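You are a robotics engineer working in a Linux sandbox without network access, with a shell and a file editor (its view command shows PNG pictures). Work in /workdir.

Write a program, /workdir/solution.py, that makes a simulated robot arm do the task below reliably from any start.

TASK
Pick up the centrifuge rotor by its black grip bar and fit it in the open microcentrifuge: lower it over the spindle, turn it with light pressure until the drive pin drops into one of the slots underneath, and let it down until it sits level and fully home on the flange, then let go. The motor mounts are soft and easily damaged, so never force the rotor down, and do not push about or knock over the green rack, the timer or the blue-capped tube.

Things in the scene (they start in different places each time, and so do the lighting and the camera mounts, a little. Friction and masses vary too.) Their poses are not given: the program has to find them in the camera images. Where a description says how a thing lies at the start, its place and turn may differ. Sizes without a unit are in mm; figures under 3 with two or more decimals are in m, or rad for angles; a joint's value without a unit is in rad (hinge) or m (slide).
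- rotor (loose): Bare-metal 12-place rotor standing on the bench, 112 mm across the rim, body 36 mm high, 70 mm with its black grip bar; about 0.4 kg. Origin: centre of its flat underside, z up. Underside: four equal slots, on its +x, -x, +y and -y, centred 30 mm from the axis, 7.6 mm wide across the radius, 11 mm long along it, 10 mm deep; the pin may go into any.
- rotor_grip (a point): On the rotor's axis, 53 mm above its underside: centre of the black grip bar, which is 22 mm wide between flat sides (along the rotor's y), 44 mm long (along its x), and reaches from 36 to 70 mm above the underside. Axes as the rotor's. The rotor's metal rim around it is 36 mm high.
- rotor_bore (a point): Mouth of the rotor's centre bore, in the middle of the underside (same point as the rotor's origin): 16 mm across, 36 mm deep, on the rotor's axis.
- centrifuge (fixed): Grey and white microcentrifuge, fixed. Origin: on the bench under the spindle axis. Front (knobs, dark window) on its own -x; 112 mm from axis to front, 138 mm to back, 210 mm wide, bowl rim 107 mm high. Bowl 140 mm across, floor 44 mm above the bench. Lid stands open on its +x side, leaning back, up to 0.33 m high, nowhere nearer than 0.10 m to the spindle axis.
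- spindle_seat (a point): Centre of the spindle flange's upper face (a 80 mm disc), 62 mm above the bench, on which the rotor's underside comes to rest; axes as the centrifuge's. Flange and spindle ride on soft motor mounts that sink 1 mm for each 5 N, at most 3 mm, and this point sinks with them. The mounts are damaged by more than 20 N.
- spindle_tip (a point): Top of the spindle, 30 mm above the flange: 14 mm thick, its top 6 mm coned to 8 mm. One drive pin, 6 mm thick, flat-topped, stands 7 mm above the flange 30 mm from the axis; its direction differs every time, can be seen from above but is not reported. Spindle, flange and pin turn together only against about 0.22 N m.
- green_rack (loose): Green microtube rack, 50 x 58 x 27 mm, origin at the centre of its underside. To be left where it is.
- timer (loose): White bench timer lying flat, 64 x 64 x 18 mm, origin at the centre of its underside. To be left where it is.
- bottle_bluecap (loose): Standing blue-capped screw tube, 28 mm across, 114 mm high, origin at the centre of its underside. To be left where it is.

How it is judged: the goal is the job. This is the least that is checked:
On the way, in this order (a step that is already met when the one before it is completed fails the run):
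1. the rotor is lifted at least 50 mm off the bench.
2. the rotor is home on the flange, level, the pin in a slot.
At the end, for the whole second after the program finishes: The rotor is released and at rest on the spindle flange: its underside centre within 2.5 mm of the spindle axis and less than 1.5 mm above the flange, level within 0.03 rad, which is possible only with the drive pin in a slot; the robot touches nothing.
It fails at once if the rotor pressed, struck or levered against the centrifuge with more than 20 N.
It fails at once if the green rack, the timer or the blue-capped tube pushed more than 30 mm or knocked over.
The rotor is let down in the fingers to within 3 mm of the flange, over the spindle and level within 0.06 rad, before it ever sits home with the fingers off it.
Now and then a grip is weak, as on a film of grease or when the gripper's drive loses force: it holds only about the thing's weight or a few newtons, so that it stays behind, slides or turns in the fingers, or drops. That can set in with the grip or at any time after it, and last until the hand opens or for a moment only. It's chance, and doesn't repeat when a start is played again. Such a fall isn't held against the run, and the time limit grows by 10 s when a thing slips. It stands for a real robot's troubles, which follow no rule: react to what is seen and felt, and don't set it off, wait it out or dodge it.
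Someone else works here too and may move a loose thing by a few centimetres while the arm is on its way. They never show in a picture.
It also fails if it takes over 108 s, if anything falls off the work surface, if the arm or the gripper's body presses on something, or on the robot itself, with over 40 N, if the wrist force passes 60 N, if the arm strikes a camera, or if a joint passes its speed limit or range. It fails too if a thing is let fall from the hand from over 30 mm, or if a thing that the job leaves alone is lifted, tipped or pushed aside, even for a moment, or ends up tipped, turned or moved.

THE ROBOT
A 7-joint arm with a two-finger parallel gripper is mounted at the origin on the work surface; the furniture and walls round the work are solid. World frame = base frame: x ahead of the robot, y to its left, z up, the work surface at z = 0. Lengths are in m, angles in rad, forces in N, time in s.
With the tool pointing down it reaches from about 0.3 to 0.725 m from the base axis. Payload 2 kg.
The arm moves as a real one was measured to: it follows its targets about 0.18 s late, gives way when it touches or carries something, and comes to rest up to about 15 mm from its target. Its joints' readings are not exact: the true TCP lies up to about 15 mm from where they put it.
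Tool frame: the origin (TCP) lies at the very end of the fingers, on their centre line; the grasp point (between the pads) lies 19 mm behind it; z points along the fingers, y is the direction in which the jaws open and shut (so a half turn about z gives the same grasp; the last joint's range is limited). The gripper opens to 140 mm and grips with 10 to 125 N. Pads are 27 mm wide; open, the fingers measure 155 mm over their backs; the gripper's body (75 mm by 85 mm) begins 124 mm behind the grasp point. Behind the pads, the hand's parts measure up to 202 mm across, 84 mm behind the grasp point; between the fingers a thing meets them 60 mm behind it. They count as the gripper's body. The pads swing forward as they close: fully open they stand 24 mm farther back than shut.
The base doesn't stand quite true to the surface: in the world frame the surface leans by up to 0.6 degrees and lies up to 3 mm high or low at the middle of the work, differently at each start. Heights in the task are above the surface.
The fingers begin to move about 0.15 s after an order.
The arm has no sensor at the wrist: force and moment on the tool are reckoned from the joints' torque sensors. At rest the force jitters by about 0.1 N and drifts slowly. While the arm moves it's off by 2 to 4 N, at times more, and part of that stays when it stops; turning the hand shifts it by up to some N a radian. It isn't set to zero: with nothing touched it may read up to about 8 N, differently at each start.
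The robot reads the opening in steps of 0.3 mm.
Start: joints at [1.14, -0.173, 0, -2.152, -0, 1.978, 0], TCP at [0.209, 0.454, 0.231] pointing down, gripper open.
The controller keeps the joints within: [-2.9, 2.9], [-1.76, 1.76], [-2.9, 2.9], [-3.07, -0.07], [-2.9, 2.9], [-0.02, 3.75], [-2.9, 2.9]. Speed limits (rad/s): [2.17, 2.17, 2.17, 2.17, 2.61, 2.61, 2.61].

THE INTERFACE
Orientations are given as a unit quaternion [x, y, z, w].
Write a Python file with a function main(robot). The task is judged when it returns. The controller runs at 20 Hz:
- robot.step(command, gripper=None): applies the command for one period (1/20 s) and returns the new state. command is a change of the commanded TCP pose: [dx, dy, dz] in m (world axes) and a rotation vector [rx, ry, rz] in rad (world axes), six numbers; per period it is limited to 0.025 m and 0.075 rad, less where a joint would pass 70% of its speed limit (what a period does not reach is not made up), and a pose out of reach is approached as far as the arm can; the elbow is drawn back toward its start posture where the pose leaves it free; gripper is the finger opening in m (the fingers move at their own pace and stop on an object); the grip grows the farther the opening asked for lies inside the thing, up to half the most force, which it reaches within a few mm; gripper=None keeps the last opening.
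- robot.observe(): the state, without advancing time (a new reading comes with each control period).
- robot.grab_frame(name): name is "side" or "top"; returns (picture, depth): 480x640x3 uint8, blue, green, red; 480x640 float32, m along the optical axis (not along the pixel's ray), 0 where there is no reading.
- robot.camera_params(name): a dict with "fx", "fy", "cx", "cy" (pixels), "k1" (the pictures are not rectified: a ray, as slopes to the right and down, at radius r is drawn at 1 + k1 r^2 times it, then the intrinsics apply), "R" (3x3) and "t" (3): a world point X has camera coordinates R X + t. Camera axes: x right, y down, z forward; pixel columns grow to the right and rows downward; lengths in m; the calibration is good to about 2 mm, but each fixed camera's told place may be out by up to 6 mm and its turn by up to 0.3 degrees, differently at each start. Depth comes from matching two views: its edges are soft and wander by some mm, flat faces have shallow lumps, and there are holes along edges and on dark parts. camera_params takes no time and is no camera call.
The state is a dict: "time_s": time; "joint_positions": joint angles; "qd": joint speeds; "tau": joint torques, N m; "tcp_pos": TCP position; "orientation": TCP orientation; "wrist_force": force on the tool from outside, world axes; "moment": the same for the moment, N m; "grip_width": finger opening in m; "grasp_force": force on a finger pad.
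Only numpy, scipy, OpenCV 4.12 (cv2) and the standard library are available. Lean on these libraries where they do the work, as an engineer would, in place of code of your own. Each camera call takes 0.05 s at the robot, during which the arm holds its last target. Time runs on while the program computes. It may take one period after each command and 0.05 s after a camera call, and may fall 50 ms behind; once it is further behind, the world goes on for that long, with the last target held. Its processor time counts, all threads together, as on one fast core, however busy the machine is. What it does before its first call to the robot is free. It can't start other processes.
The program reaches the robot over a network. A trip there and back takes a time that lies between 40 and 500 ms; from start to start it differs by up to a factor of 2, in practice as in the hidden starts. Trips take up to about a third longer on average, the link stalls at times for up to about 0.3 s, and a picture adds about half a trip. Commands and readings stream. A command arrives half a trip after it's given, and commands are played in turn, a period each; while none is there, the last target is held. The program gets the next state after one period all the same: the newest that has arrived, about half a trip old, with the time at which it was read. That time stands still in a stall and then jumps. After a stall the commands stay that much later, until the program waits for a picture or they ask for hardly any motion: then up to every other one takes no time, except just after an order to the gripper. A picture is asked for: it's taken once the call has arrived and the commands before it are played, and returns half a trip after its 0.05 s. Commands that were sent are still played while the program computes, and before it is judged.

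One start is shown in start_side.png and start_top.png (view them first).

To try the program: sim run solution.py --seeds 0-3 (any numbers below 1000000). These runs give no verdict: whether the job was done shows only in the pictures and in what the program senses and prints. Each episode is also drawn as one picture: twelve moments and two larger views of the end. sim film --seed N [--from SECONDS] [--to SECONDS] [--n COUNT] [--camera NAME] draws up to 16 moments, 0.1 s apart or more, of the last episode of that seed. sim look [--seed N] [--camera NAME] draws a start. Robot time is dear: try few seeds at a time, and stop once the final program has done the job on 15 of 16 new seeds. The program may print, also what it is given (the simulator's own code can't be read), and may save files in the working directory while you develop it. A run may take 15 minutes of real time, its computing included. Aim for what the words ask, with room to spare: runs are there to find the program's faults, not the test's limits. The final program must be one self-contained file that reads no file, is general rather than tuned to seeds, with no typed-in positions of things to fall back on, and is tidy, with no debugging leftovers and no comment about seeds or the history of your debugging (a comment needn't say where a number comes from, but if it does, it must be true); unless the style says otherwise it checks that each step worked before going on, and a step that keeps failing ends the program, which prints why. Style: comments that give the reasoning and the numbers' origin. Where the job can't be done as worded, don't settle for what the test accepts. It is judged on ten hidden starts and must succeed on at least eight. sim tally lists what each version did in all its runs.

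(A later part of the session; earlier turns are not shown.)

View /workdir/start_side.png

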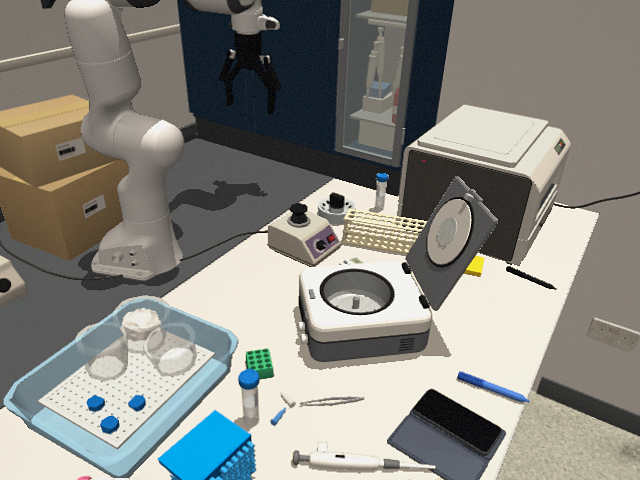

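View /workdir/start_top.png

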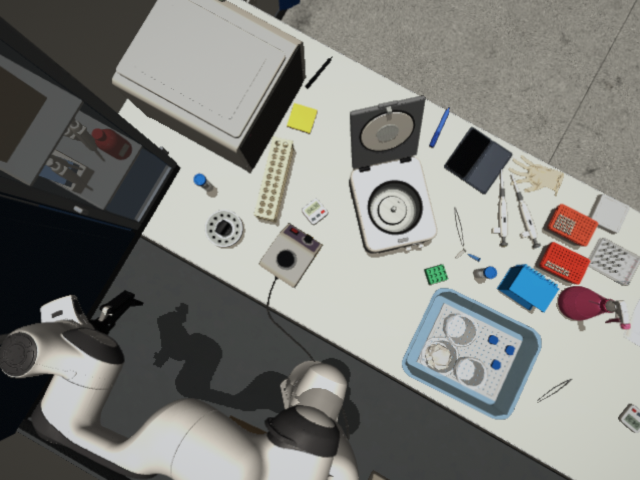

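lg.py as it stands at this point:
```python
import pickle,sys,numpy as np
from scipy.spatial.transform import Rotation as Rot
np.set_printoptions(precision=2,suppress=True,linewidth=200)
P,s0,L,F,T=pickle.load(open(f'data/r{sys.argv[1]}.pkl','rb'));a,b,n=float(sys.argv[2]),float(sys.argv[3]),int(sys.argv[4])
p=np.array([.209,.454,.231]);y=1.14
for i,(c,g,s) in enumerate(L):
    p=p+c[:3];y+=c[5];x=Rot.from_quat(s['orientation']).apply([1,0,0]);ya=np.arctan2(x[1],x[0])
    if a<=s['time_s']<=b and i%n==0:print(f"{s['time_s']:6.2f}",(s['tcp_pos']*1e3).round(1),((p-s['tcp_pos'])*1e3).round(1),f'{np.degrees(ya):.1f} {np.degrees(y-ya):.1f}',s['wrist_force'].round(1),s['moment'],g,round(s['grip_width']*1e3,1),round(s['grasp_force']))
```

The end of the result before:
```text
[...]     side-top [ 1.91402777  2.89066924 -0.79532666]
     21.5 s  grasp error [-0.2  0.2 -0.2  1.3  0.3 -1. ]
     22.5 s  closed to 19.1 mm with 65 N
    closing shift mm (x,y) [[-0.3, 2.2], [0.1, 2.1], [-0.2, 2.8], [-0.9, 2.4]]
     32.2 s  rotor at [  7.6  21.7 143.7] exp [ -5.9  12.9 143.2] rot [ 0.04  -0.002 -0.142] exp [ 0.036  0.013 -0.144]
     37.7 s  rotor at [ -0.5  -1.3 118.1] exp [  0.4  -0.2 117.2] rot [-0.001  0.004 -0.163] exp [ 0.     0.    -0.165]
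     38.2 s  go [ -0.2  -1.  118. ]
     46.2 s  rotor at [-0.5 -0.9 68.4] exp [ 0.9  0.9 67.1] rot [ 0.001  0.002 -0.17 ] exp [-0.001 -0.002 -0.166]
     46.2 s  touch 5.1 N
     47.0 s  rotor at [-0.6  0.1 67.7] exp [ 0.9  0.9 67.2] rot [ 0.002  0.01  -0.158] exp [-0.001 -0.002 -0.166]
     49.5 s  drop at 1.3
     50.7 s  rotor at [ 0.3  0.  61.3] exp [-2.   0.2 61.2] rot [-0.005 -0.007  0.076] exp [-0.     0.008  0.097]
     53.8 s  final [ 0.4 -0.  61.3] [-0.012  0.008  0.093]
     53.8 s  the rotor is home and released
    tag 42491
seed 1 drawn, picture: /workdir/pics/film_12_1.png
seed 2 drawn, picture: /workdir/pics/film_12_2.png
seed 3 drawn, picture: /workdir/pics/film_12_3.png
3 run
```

```bash
cd /workdir; python3 lg.py 43008 30 44 6;python3 lg.py 43008 44 54.5 2; sim tally
```

View /workdir/pics/film_12_3.png

```text
 30.14 [ 435.6 -233.8  219.9] [ 13.5 -36.2 -17.3] 7.5 0.1 [-1.1 -1.5 -5.9] [-0.07  0.02 -0.07] None 19.4 64
 30.44 [ 437.6 -265.8  199.6] [11.6 -4.4  1. ] 6.5 1.0 [-1.2 -2.2 -6.6] [-0.01 -0.02 -0.1 ] None 19.4 64
 30.74 [ 439.3 -267.   191.9] [ 9.8 -3.1  8.7] 6.5 1.1 [-1.3 -1.3 -6.9] [ 0.27 -0.01 -0.1 ] None 19.4 64
 31.05 [ 440.1 -267.2  193.1] [ 9.  -2.9  7.5] 6.5 1.1 [-1.1 -1.9 -6.8] [ 0.23 -0.02 -0.08] None 19.4 64
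 31.33 [ 440.1 -267.4  193.5] [ 9.1 -2.7  7.1] 6.5 1.1 [-0.8 -1.9 -6.9] [ 0.23 -0.02 -0.07] None 19.4 64
 31.64 [ 440.2 -267.4  193.9] [ 9.  -2.7  6.7] 6.5 1.1 [-0.8 -1.4 -7.1] [ 0.23 -0.01 -0.07] None 19.4 64
 31.93 [ 440.2 -267.5  194.1] [ 9.  -2.6  6.4] 6.5 1.1 [-0.9 -1.2 -7.1] [ 0.23 -0.02 -0.09] None 19.4 64
 32.24 [ 440.2 -267.6  194.4] [ 9.  -2.5  6.2] 6.5 1.1 [-1.  -1.2 -7.2] [ 0.24 -0.02 -0.09] None 19.4 64
 32.48 [ 440.2 -267.6  194.5] [ 8.9 -2.5  6.1] 6.5 1.1 [-1.1 -1.2 -7.2] [ 0.24 -0.02 -0.09] None 19.4 64
 32.84 [ 440.2 -267.6  194.4] [ 9.  -2.5  6.2] 6.5 1.1 [-1.2 -1.1 -7.2] [ 0.24 -0.03 -0.09] None 19.4 64
 33.14 [ 440.1 -267.7  194.4] [ 9.  -2.4  6.1] 6.5 1.1 [-1.1 -1.3 -7.2] [ 0.23 -0.03 -0.1 ] None 19.4 64
 34.06 [ 440.  -267.8  194.4] [ 9.1 -2.4  6. ] 6.5 1.1 [-1.2 -1.4 -7. ] [ 0.23 -0.03 -0.09] None 19.4 64
 34.36 [ 440.  -267.7  194.3] [ 9.4 -4.3  1.6] 6.5 1.1 [-1.2 -1.4 -7. ] [ 0.24 -0.03 -0.11] None 19.4 64
 34.66 [ 440. -269.  192.] [10.  -7.9 -7.8] 6.5 1.2 [-1.7 -0.9 -6.9] [ 0.23 -0.06 -0.13] None 19.4 64
 34.96 [ 441.5 -272.9  185.4] [  9.2  -9.  -13.6] 6.5 1.2 [-1.3 -1.3 -6.8] [ 0.25 -0.04 -0.11] None 19.4 64
 35.27 [ 444.1 -279.7  173.3] [ 7.  -4.7 -7.4] 6.6 1.2 [-0.1 -1.  -6.2] [ 0.15 -0.   -0.01] None 19.4 64
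 35.57 [ 445.6 -284.2  164.1] [ 5.5 -0.3  1.4] 6.7 1.1 [-0.8 -1.7 -7.5] [ 0.24 -0.03 -0.06] None 19.4 64
 35.86 [ 446.  -285.   162.6] [5.1 0.4 2.9] 6.7 1.1 [ 0.  -1.2 -6.8] [ 0.22  0.   -0.01] None 19.4 64
 36.16 [ 446.2 -284.8  162.6] [4.9 0.3 2.9] 6.7 1.1 [-0.1 -1.1 -6.9] [ 0.23  0.01 -0.01] None 19.4 64
 36.47 [ 446.1 -284.9  162.6] [4.9 0.3 2.9] 6.7 1.1 [-0.3 -1.1 -6.8] [ 0.23  0.   -0.02] None 19.4 64
 36.77 [ 446.2 -284.8  162.6] [4.9 0.3 2.9] 6.7 1.1 [-0.2 -1.2 -6.8] [ 0.23 -0.   -0.03] None 19.4 64
 37.07 [ 446.2 -284.8  162.6] [2.5 1.8 2.9] 6.7 1.1 [-0.2 -1.1 -6.9] [ 0.24 -0.01 -0.03] None 19.4 64
 37.36 [ 446.2 -284.9  162.5] [1.  2.8 3. ] 6.7 1.1 [-0.1 -1.  -6.5] [ 0.21 -0.01 -0.02] None 19.4 64
 37.59 [ 445.8 -284.8  160.8] [-0.6  4.   4.7] 6.7 1.1 [-0.4 -1.5 -5.9] [ 0.16 -0.   -0.03] None 19.4 64
 37.96 [ 445.2 -284.4  159.2] [-1.3  4.5  6.3] 6.7 1.1 [-0.4 -1.6 -5.5] [ 0.15 -0.   -0.03] None 19.4 64
 38.25 [ 444.5 -283.9  157.9] [-2.   4.9  7.6] 6.7 1.1 [-0.3 -1.8 -6.1] [ 0.19 -0.   -0.03] None 19.4 64
 38.57 [ 443.3 -283.1  158.1] [-1.3  4.4  7.4] 6.7 1.1 [-0.7 -1.9 -6.4] [ 0.23 -0.01 -0.06] None 19.4 64
 38.87 [ 442.  -282.2  158.1] [0.  3.5 7.4] 6.7 1.1 [-0.6 -1.  -6. ] [ 0.17  0.02 -0.04] None 19.4 64
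 39.88 [ 441.6 -281.9  158.1] [0.6 4.2 7.4] 6.7 1.0 [-0.6 -1.  -6.4] [ 0.19 -0.   -0.05] None 19.4 64
 40.17 [ 442.3 -281.1  158. ] [-0.3  3.8  7.5] 6.8 0.7 [-0.5 -2.  -6.6] [ 0.25  0.01 -0.03] None 19.4 64
 40.47 [ 442.2 -279.7  158.1] [-0.6  2.   5.2] 6.9 0.4 [-0.5 -1.7 -6.7] [ 0.27  0.03 -0.03] None 19.4 64
 40.77 [ 441.7 -279.9  156.8] [0.2 2.3 3.7] 6.9 0.3 [-1.3 -1.3 -6.8] [ 0.24  0.01 -0.1 ] None 19.4 64
 41.07 [ 441.7 -279.2  154.5] [0.2 1.1 3.4] 6.9 -0.0 [-0.7 -1.3 -7. ] [ 0.27  0.02 -0.06] None 19.4 64
 41.38 [ 441.2 -278.8  152.5] [1.  0.1 2.6] 6.9 -0.3 [-0.9 -1.4 -6.9] [ 0.26  0.01 -0.07] None 19.4 64
 41.67 [ 440.9 -278.7  150.8] [ 1.7 -0.7  1.6] 6.9 -0.5 [-0.8 -1.4 -7.1] [ 0.29  0.04 -0.06] None 19.4 64
 41.96 [ 440.6 -278.5  149.4] [ 2.6 -1.7  0.3] 7.0 -0.7 [-1.4 -1.2 -7.1] [ 0.27  0.   -0.11] None 19.4 64
 42.27 [ 440.3 -278.3  148.1] [ 3.6 -2.8 -1. ] 7.0 -0.9 [-1.5 -1.5 -6.3] [ 0.24  0.   -0.13] None 19.4 64
 42.58 [ 440.6 -278.5  145.9] [ 4.  -3.4 -1.5] 6.9 -1.1 [-0.8 -1.5 -5.2] [ 0.16  0.02 -0.07] None 19.4 64
 42.88 [ 441.2 -278.6  142.6] [ 3.7 -4.  -1. ] 6.8 -1.1 [-1.4 -2.  -5.8] [ 0.21 -0.01 -0.12] None 19.4 64
 43.17 [ 441.9 -278.8  140. ] [ 3.  -4.4 -1.1] 6.6 -0.9 [-2.  -1.7 -6.2] [ 0.22 -0.04 -0.15] None 19.4 64
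 43.47 [ 442.5 -279.2  137.5] [ 1.9 -4.5 -1.3] 6.5 -0.8 [-1.1 -1.2 -5.8] [ 0.17 -0.   -0.09] None 19.4 64
 43.77 [ 443.  -279.4  134.9] [ 1.4 -4.3 -1.3] 6.4 -0.8 [-0.8 -1.1 -5.3] [ 0.13  0.01 -0.07] None 19.4 64
 44.07 [ 442.9 -279.4  132.3] [ 1.5 -4.4 -1.4] 6.4 -0.7 [-0.6 -1.5 -6.5] [ 0.23  0.02 -0.07] None 19.4 64
 44.17 [ 442.9 -279.4  131.6] [ 1.5 -4.4 -1.6] 6.4 -0.7 [-0.6 -1.6 -6.9] [ 0.27  0.02 -0.05] None 19.4 64
 44.27 [ 442.9 -279.4  131.1] [ 1.5 -4.4 -2. ] 6.4 -0.7 [-0.6 -1.6 -6.5] [ 0.24  0.02 -0.04] None 19.4 64
 44.38 [ 442.9 -279.4  130.4] [ 1.5 -4.3 -2.3] 6.4 -0.7 [-0.9 -1.5 -6.4] [ 0.24  0.02 -0.06] None 19.4 64
 44.48 [ 443.  -279.4  129.7] [ 1.5 -4.4 -2.4] 6.4 -0.7 [-1.2 -1.9 -6.3] [ 0.23 -0.   -0.09] None 19.4 64
 44.57 [ 442.9 -279.4  128.8] [ 1.5 -4.3 -2.4] 6.4 -0.7 [-1.3 -1.5 -6.3] [ 0.23 -0.01 -0.1 ] None 19.4 64
 44.67 [ 442.7 -279.2  127.8] [ 1.7 -4.6 -2.3] 6.4 -0.7 [-1.2 -0.7 -6.2] [ 0.24  0.05 -0.08] None 19.4 64
 44.76 [ 442.7 -279.1  127. ] [ 1.7 -4.7 -2.5] 6.4 -0.7 [-1.3 -1.1 -6.2] [ 0.25  0.03 -0.11] None 19.4 64
 44.87 [ 442.7 -279.1  126. ] [ 1.7 -4.7 -2.3] 6.4 -0.7 [-1.8 -0.6 -6. ] [ 0.21  0.   -0.15] None 19.4 64
 44.96 [ 442.7 -279.1  125.1] [ 1.7 -4.7 -2.3] 6.4 -0.7 [-1.6 -1.2 -5.9] [ 0.22  0.01 -0.12] None 19.4 64
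 45.07 [ 442.7 -279.1  124.1] [ 1.8 -4.7 -2.2] 6.4 -0.7 [-1.5 -0.9 -5.8] [ 0.21  0.01 -0.11] None 19.4 64
 45.17 [ 442.7 -279.   123.2] [ 1.7 -4.7 -2.2] 6.4 -0.7 [-1.4 -0.7 -6. ] [ 0.23  0.02 -0.1 ] None 19.4 64
 45.27 [ 442.7 -279.   122.3] [ 1.7 -4.7 -2.3] 6.4 -0.7 [-1.6 -0.8 -6.1] [ 0.25  0.01 -0.11] None 19.4 64
 45.37 [ 442.7 -279.1  121.4] [ 1.7 -4.7 -2.3] 6.4 -0.7 [-1.4 -0.6 -6.2] [ 0.24  0.01 -0.1 ] None 19.4 64
 45.47 [ 442.7 -279.   120.5] [ 1.7 -4.7 -2.3] 6.4 -0.7 [-1.5 -0.8 -6.3] [ 0.27  0.   -0.12] None 19.4 64
 45.49 [ 442.7 -279.   120.3] [ 1.7 -4.7 -3. ] 6.4 -0.7 [-1.4 -0.9 -6.4] [ 0.27  0.01 -0.11] None 19.4 64
 45.67 [ 442.7 -279.   118.8] [ 1.7 -4.7 -2.3] 6.4 -0.7 [-0.9 -1.6 -6.3] [ 0.29  0.03 -0.07] None 19.4 64
 45.77 [ 442.7 -279.   117.8] [ 1.7 -4.8 -2.2] 6.4 -0.7 [-0.6 -1.5 -6.3] [ 0.31  0.04 -0.06] None 19.4 64
 45.88 [ 442.7 -279.   116.9] [ 1.7 -4.8 -2.2] 6.4 -0.7 [-1.2 -0.9 -6.2] [ 0.28  0.02 -0.08] None 19.4 64
 45.97 [ 442.7 -279.   116. ] [ 1.7 -4.8 -2.3] 6.4 -0.7 [-1.  -1.1 -6.3] [ 0.29  0.02 -0.08] None 19.4 64
 46.06 [ 442.7 -278.9  115.2] [ 1.7 -4.8 -2.4] 6.4 -0.7 [-0.6 -1.8 -6.6] [ 0.34  0.04 -0.04] None 19.4 64
 46.17 [ 442.7 -278.9  114.2] [ 1.7 -4.8 -2.2] 6.4 -0.7 [-0.8 -1.4 -6.5] [ 0.32  0.03 -0.07] None 19.4 64
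 46.27 [ 442.8 -278.9  113.3] [ 1.7 -4.8 -2.2] 6.4 -0.7 [-0.6 -1.4 -6.7] [ 0.33  0.03 -0.03] None 19.4 64
 46.37 [ 442.7 -278.9  112.5] [ 1.7 -4.8 -2.3] 6.4 -0.7 [-0.5 -1.  -6.6] [ 0.32  0.04 -0.04] None 19.4 64
 46.47 [ 442.7 -278.9  111.6] [ 1.7 -4.8 -2.3] 6.4 -0.7 [-0.3 -0.8 -5.5] [ 0.31  0.12 -0.02] None 19.4 64
 46.58 [ 442.8 -278.9  111.4] [ 1.6 -4.8 -3.1] 6.4 -0.7 [-0.6 -0.6 -4.9] [ 0.37  0.21 -0.02] None 19.4 65
 46.67 [ 442.8 -278.9  111.4] [ 1.6 -4.8 -3.9] 6.4 -0.7 [-0.8 -0.6 -4.7] [ 0.39  0.24 -0.02] None 19.4 65
 46.77 [ 442.8 -278.9  111.2] [ 1.6 -4.9 -4.6] 6.4 -0.7 [-1.  -0.4 -4.2] [ 0.39  0.27 -0.05] None 19.4 65
 46.87 [ 442.8 -278.9  111.1] [ 1.6 -4.9 -5.4] 6.4 -0.7 [-1.  -0.3 -3.6] [ 0.43  0.33 -0.03] None 19.4 65
 46.97 [ 442.8 -278.9  110.9] [ 1.6 -4.9 -6.2] 6.3 -0.7 [-1.1 -0.5 -3. ] [ 0.45  0.39 -0.03] None 19.4 65
 47.07 [ 442.9 -278.9  110.8] [ 1.6 -4.9 -6.5] 6.3 -0.7 [-1.2 -0.4 -2.5] [ 0.49  0.44 -0.03] None 19.4 65
 47.17 [ 442.9 -278.9  110.6] [ 1.5 -4.9 -6.3] 6.3 -0.7 [-1.7 -0.4 -2.2] [ 0.55  0.47 -0.05] None 19.4 65
 47.27 [ 442.9 -278.8  110.5] [ 1.5 -4.9 -6.2] 6.3 -0.7 [-1.7 -0.4 -1.7] [ 0.55  0.53 -0.04] None 19.4 65
 47.38 [ 442.9 -278.9  110.3] [ 1.5 -4.9 -6. ] 6.3 -0.7 [-1.7 -0.5 -0.9] [ 0.58  0.58 -0.05] None 19.4 65
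 47.48 [ 442.9 -278.8  110.3] [ 1.5 -4.9 -6. ] 6.3 -0.7 [-1.9 -0.4 -0.5] [ 0.59  0.62 -0.05] None 19.4 65
 47.85 [ 442.9 -278.8  110.3] [ 1.5 -4.9 -6. ] 6.3 -0.7 [-1.9 -0.4 -0.6] [ 0.6   0.6  -0.05] None 19.4 65
 47.94 [ 442.9 -278.8  110.3] [ 1.5 -4.9 -6. ] 6.3 -0.7 [-1.8 -0.5 -0.7] [ 0.59  0.62 -0.05] None 19.4 65
 48.05 [ 442.9 -278.8  110.3] [ 1.5 -4.9 -6. ] 6.3 -0.7 [-1.8 -0.4 -0.6] [ 0.58  0.62 -0.04] None 19.4 65
 48.15 [ 442.9 -278.8  110.3] [ 1.5 -4.9 -6. ] 6.3 -0.7 [-1.8 -0.5 -0.6] [ 0.59  0.62 -0.05] None 19.4 65
 48.24 [ 442.9 -278.8  110.3] [ 1.5 -4.9 -6. ] 6.3 -0.7 [-1.8 -0.5 -0.7] [ 0.58  0.62 -0.05] None 19.4 65
 48.62 [ 442.9 -278.8  110.3] [ 1.5 -4.9 -6. ] 6.3 -0.3 [-1.8 -0.5 -0.6] [ 0.58  0.62 -0.04] None 19.4 65
 48.72 [ 442.9 -278.8  110.3] [ 1.5 -4.9 -5.9] 6.3 0.4 [-1.7 -0.5 -0.6] [ 0.58  0.62 -0.04] None 19.4 65
 48.83 [ 442.9 -278.8  110.2] [ 1.5 -5.  -5.9] 6.3 1.1 [-1.8 -0.6 -0.6] [ 0.55  0.63 -0.05] None 19.4 65
 48.92 [ 442.9 -278.8  110.3] [ 1.5 -4.9 -6. ] 6.3 1.7 [-2.  -0.7 -0.5] [ 0.45  0.7  -0.04] None 19.4 65
 49.02 [ 443.  -278.8  110.2] [ 1.4 -5.  -5.9] 6.3 2.4 [-2.1 -0.9 -0.5] [ 0.34  0.75 -0.06] None 19.4 65
 49.12 [ 443.  -278.7  110.2] [ 1.4 -5.  -5.9] 6.3 3.1 [-2.4 -1.  -0.6] [ 0.3   0.82 -0.05] None 19.4 65
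 49.23 [ 443.1 -278.7  110.2] [ 1.3 -5.  -5.9] 6.5 3.6 [-2.6 -1.1 -0.6] [ 0.31  0.81 -0.08] None 19.4 65
 49.32 [ 443.1 -278.6  110.2] [ 1.3 -5.1 -5.9] 6.9 3.9 [-2.7 -0.8 -0.8] [ 0.32  0.82 -0.08] None 19.4 65
 49.42 [ 443.2 -278.6  110.2] [ 1.2 -5.2 -5.9] 7.4 4.1 [-2.6 -1.3 -1.1] [ 0.4   0.82 -0.08] None 19.4 65
 49.52 [ 443.3 -278.5  110.2] [ 1.2 -5.2 -5.9] 8.1 4.1 [-2.6 -0.8 -1. ] [ 0.4   0.83 -0.07] None 19.4 65
 49.62 [ 443.3 -278.5  110.1] [ 1.1 -5.2 -5.8] 8.8 4.1 [-2.6 -0.3 -0.2] [ 0.33  0.84 -0.07] None 19.4 65
 49.73 [ 443.3 -278.5  110.1] [ 1.1 -5.3 -5.8] 9.5 4.1 [-2.9 -0.4 -0.8] [ 0.4   0.85 -0.1 ] None 19.4 65
 49.83 [ 443.3 -278.5  110.1] [ 1.1 -5.3 -5.8] 10.1 4.1 [-3.   0.5 -0.7] [ 0.38  0.86 -0.11] None 19.4 65
 49.92 [ 443.3 -278.5  110.1] [ 1.1 -5.3 -5.8] 10.8 4.2 [-2.8  0.1 -0.4] [ 0.39  0.86 -0.1 ] None 19.4 65
 50.02 [ 443.3 -278.5  110. ] [ 1.1 -5.3 -5.7] 11.5 4.2 [-3.1 -0.4 -0. ] [ 0.4   0.87 -0.11] None 19.4 65
 50.12 [ 443.3 -278.5  110. ] [ 1.1 -5.3 -5.7] 12.1 4.2 [-3.2 -0.3 -0. ] [ 0.4   0.86 -0.12] None 19.4 65
 50.23 [ 443.3 -278.4  110. ] [ 1.1 -5.3 -5.7] 12.9 4.1 [-2.7 -0.2  0.1] [ 0.39  0.89 -0.1 ] None 19.4 65
 50.32 [ 443.3 -278.5  109.9] [ 1.1 -5.3 -5.6] 13.5 4.2 [-3.2  0.4  0.3] [ 0.36  0.86 -0.11] None 19.4 65
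 50.42 [ 443.3 -278.4  109.9] [ 1.1 -5.3 -5.6] 14.3 4.1 [-3.3  0.3  0.5] [ 0.34  0.87 -0.13] None 19.4 65
 50.52 [ 443.3 -278.5  109.8] [ 1.2 -5.3 -5.5] 14.9 4.1 [-2.9  0.2  0.4] [ 0.36  0.85 -0.09] None 19.4 65
 50.62 [ 443.2 -278.5  109.7] [ 1.2 -5.2 -5.4] 15.6 4.1 [-3.  -0.1  0. ] [ 0.39  0.87 -0.1 ] None 19.4 65
 50.72 [ 443.2 -278.5  109.6] [ 1.2 -5.2 -5.3] 16.3 4.1 [-2.4 -0.5 -0.7] [ 0.44  0.88 -0.08] None 19.4 65
 50.82 [ 443.3 -278.2  108.3] [ 1.1 -5.6 -4. ] 17.1 4.1 [-0.9 -0.6 -6.1] [ 0.37  0.15 -0.06] None 19.4 64
 50.92 [ 443.4 -277.6  105. ] [ 1.  -6.1 -0.7] 17.8 3.3 [-0.9 -0.4 -6.2] [ 0.15  0.09 -0.06] None 19.4 64
 51.02 [ 443.5 -277.6  103.8] [ 0.9 -6.2  0.6] 18.5 2.6 [-2.5  0.3 -0.9] [ 0.32  0.6  -0.13] None 19.4 65
 51.12 [ 443.5 -277.6  103.8] [ 1.  -6.1  0.5] 19.0 2.1 [-1.9  0.5 -1.5] [ 0.3   0.48 -0.11] None 19.4 65
 51.23 [ 443.5 -277.7  103.8] [ 0.9 -6.1  0.5] 19.3 1.8 [-2.   0.7 -1.7] [ 0.3   0.5  -0.11] None 19.4 65
 51.32 [ 443.5 -277.6  103.8] [ 0.9 -6.1  0.5] 19.4 1.7 [-2.   0.7 -2. ] [ 0.32  0.5  -0.11] None 19.4 65
 51.42 [ 443.5 -277.7  103.8] [ 1.  -6.1  0.5] 19.5 1.7 [-1.9  0.5 -1.9] [ 0.32  0.52 -0.1 ] None 19.4 65
 51.52 [ 443.5 -277.7  103.8] [ 0.9 -6.1  0.5] 19.5 1.6 [-1.6  0.6 -1.7] [ 0.3   0.52 -0.08] None 19.4 65
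 51.62 [ 443.5 -277.6  103.8] [ 0.9 -6.1  0.5] 19.5 1.6 [-1.7  0.6 -1.7] [ 0.32  0.53 -0.09] None 19.4 65
 51.73 [ 443.5 -277.7  103.8] [ 0.9 -6.1  0.5] 19.5 1.6 [-1.8  0.6 -1.8] [ 0.31  0.53 -0.09] None 19.4 65
 52.10 [ 443.5 -277.7  103.8] [ 1.  -6.1  0.5] 19.5 1.6 [-1.7  0.6 -1.8] [ 0.31  0.53 -0.08] None 19.4 65
 52.20 [ 443.5 -277.6  103.8] [ 0.9 -6.1  2.5] 19.5 1.6 [-1.8  0.7 -1.7] [ 0.3   0.52 -0.09] None 19.4 65
 52.31 [ 443.5 -277.7  103.8] [ 0.9 -6.1  4.5] 19.5 1.6 [-1.7  0.7 -1.8] [ 0.3   0.52 -0.08] None 19.4 65
 52.40 [ 443.5 -277.6  103.8] [ 0.9 -6.1  6.5] 19.5 1.6 [-1.7  0.7 -1.8] [ 0.3   0.53 -0.09] None 19.4 65
 52.51 [ 443.5 -277.7  103.8] [ 0.9 -6.1  6.5] 19.5 1.6 [-1.8  0.6 -2.1] [ 0.31  0.54 -0.08] 0.049999999999999996 19.4 65
 52.60 [ 443.6 -277.7  104. ] [ 0.9 -6.   6.3] 19.5 1.6 [-2.1  0.8 -2.9] [ 0.35  0.66 -0.08] 0.049999999999999996 19.4 65
 52.70 [ 443.6 -277.7  104.1] [ 0.8 -6.   6.2] 19.5 1.6 [-2.2  0.8 -3.2] [ 0.44  0.7  -0.08] 0.049999999999999996 19.4 65
 52.79 [ 444.  -278.1  104.6] [ 0.4 -5.6  5.7] 19.5 1.6 [-0.9 -0.3 -2.8] [ 0.22  0.09 -0.08] 0.049999999999999996 37.7 0
 52.90 [ 444.8 -278.6  106.1] [-0.4 -5.2  4.2] 19.6 1.5 [-1.2 -0.9 -2.8] [ 0.24  0.09 -0.1 ] 0.049999999999999996 50.0 0
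 53.01 [ 445.1 -278.8  107.1] [-0.7 -5.   3.2] 19.6 1.5 [-1.3 -1.2 -2.6] [ 0.27  0.08 -0.12] 0.049999999999999996 50.0 0
 53.10 [ 445.3 -278.9  107.4] [-0.8 -4.9  2.9] 19.6 1.5 [-1.4 -1.  -2.9] [ 0.27  0.08 -0.12] 0.049999999999999996 50.0 0
 53.20 [ 445.3 -278.9  107.4] [-0.8 -4.8  2.9] 19.6 1.5 [-1.4 -1.1 -3. ] [ 0.27  0.08 -0.14] 0.049999999999999996 50.0 0
 53.30 [ 445.3 -278.9  107.4] [-0.8 -4.9  3.1] 19.6 1.5 [-1.4 -1.  -3. ] [ 0.26  0.08 -0.12] None 50.0 0
 53.41 [ 445.3 -278.9  107.4] [-0.8 -4.9  4.2] 19.6 1.5 [-1.4 -0.8 -3.1] [ 0.26  0.08 -0.13] None 50.0 0
 53.50 [ 445.2 -278.9  107.4] [-0.8 -4.8  7.4] 19.6 1.5 [-1.3 -0.9 -3.2] [ 0.28  0.09 -0.13] None 50.0 0
 53.61 [ 445.2 -278.9  107.4] [-0.8 -4.7 13.6] 19.6 1.5 [-1.5 -0.8 -3.4] [ 0.27  0.09 -0.12] None 50.0 0
 53.71 [ 445.4 -279.   107.8] [-0.9 -4.6 22.6] 19.6 1.5 [-1.3 -0.9 -3. ] [ 0.26  0.09 -0.12] None 50.0 0
 53.80 [ 445.9 -279.3  109.2] [-1.4 -4.2 33.3] 19.6 1.5 [-0.7 -0.3 -3.2] [ 0.25  0.13 -0.07] None 50.0 0
 53.90 [ 447.3 -280.1  112.9] [-2.7 -3.3 43.1] 19.6 1.5 [-1.4 -1.  -3.3] [ 0.23  0.07 -0.14] None 50.0 0
 54.00 [ 448.1 -280.7  120. ] [-3.5 -2.7 50.1] 19.6 1.5 [-0.8 -1.6 -3.3] [ 0.26  0.11 -0.08] None 50.0 0
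 54.10 [ 448.4 -280.9  130.6] [-3.9 -2.4 53.4] 19.6 1.5 [-0.8 -1.8 -3.6] [ 0.31  0.12 -0.09] None 50.0 0
 54.21 [ 448.7 -281.1  145.3] [-4.1 -2.2 51.7] 19.6 1.5 [-0.8 -1.3 -2.8] [ 0.25  0.12 -0.09] None 50.0 0
 54.30 [ 448.8 -281.2  159. ] [-4.2 -2.1 48.9] 19.6 1.5 [-0.8 -1.5 -2.6] [ 0.26  0.12 -0.09] None 50.0 0
 54.40 [ 448.7 -281.2  174. ] [-4.1 -2.2 41.7] 19.6 1.5 [-0.3 -1.9 -2.2] [ 0.26  0.14 -0.06] None 50.0 0
version 1, cap.py: 6 runs, on seeds 0-5; peak wrist force 0 N, highest fall 0 mm, largest shift of a thing to be left alone 0 mm
version 2, exp1.py: 1 runs, on seeds 0; peak wrist force 21 N, highest fall 0 mm, largest shift of a thing to be left alone 0 mm
version 3, dev.py: 2 runs, on seeds 1-2; peak wrist force 6 N, highest fall 0 mm, largest shift of a thing to be left alone 0 mm
version 4, dev.py: 3 runs, on seeds 1-3; peak wrist force 7 N, highest fall 0 mm, largest shift of a thing to be left alone 0 mm
The program as it stands hasn't run.
```

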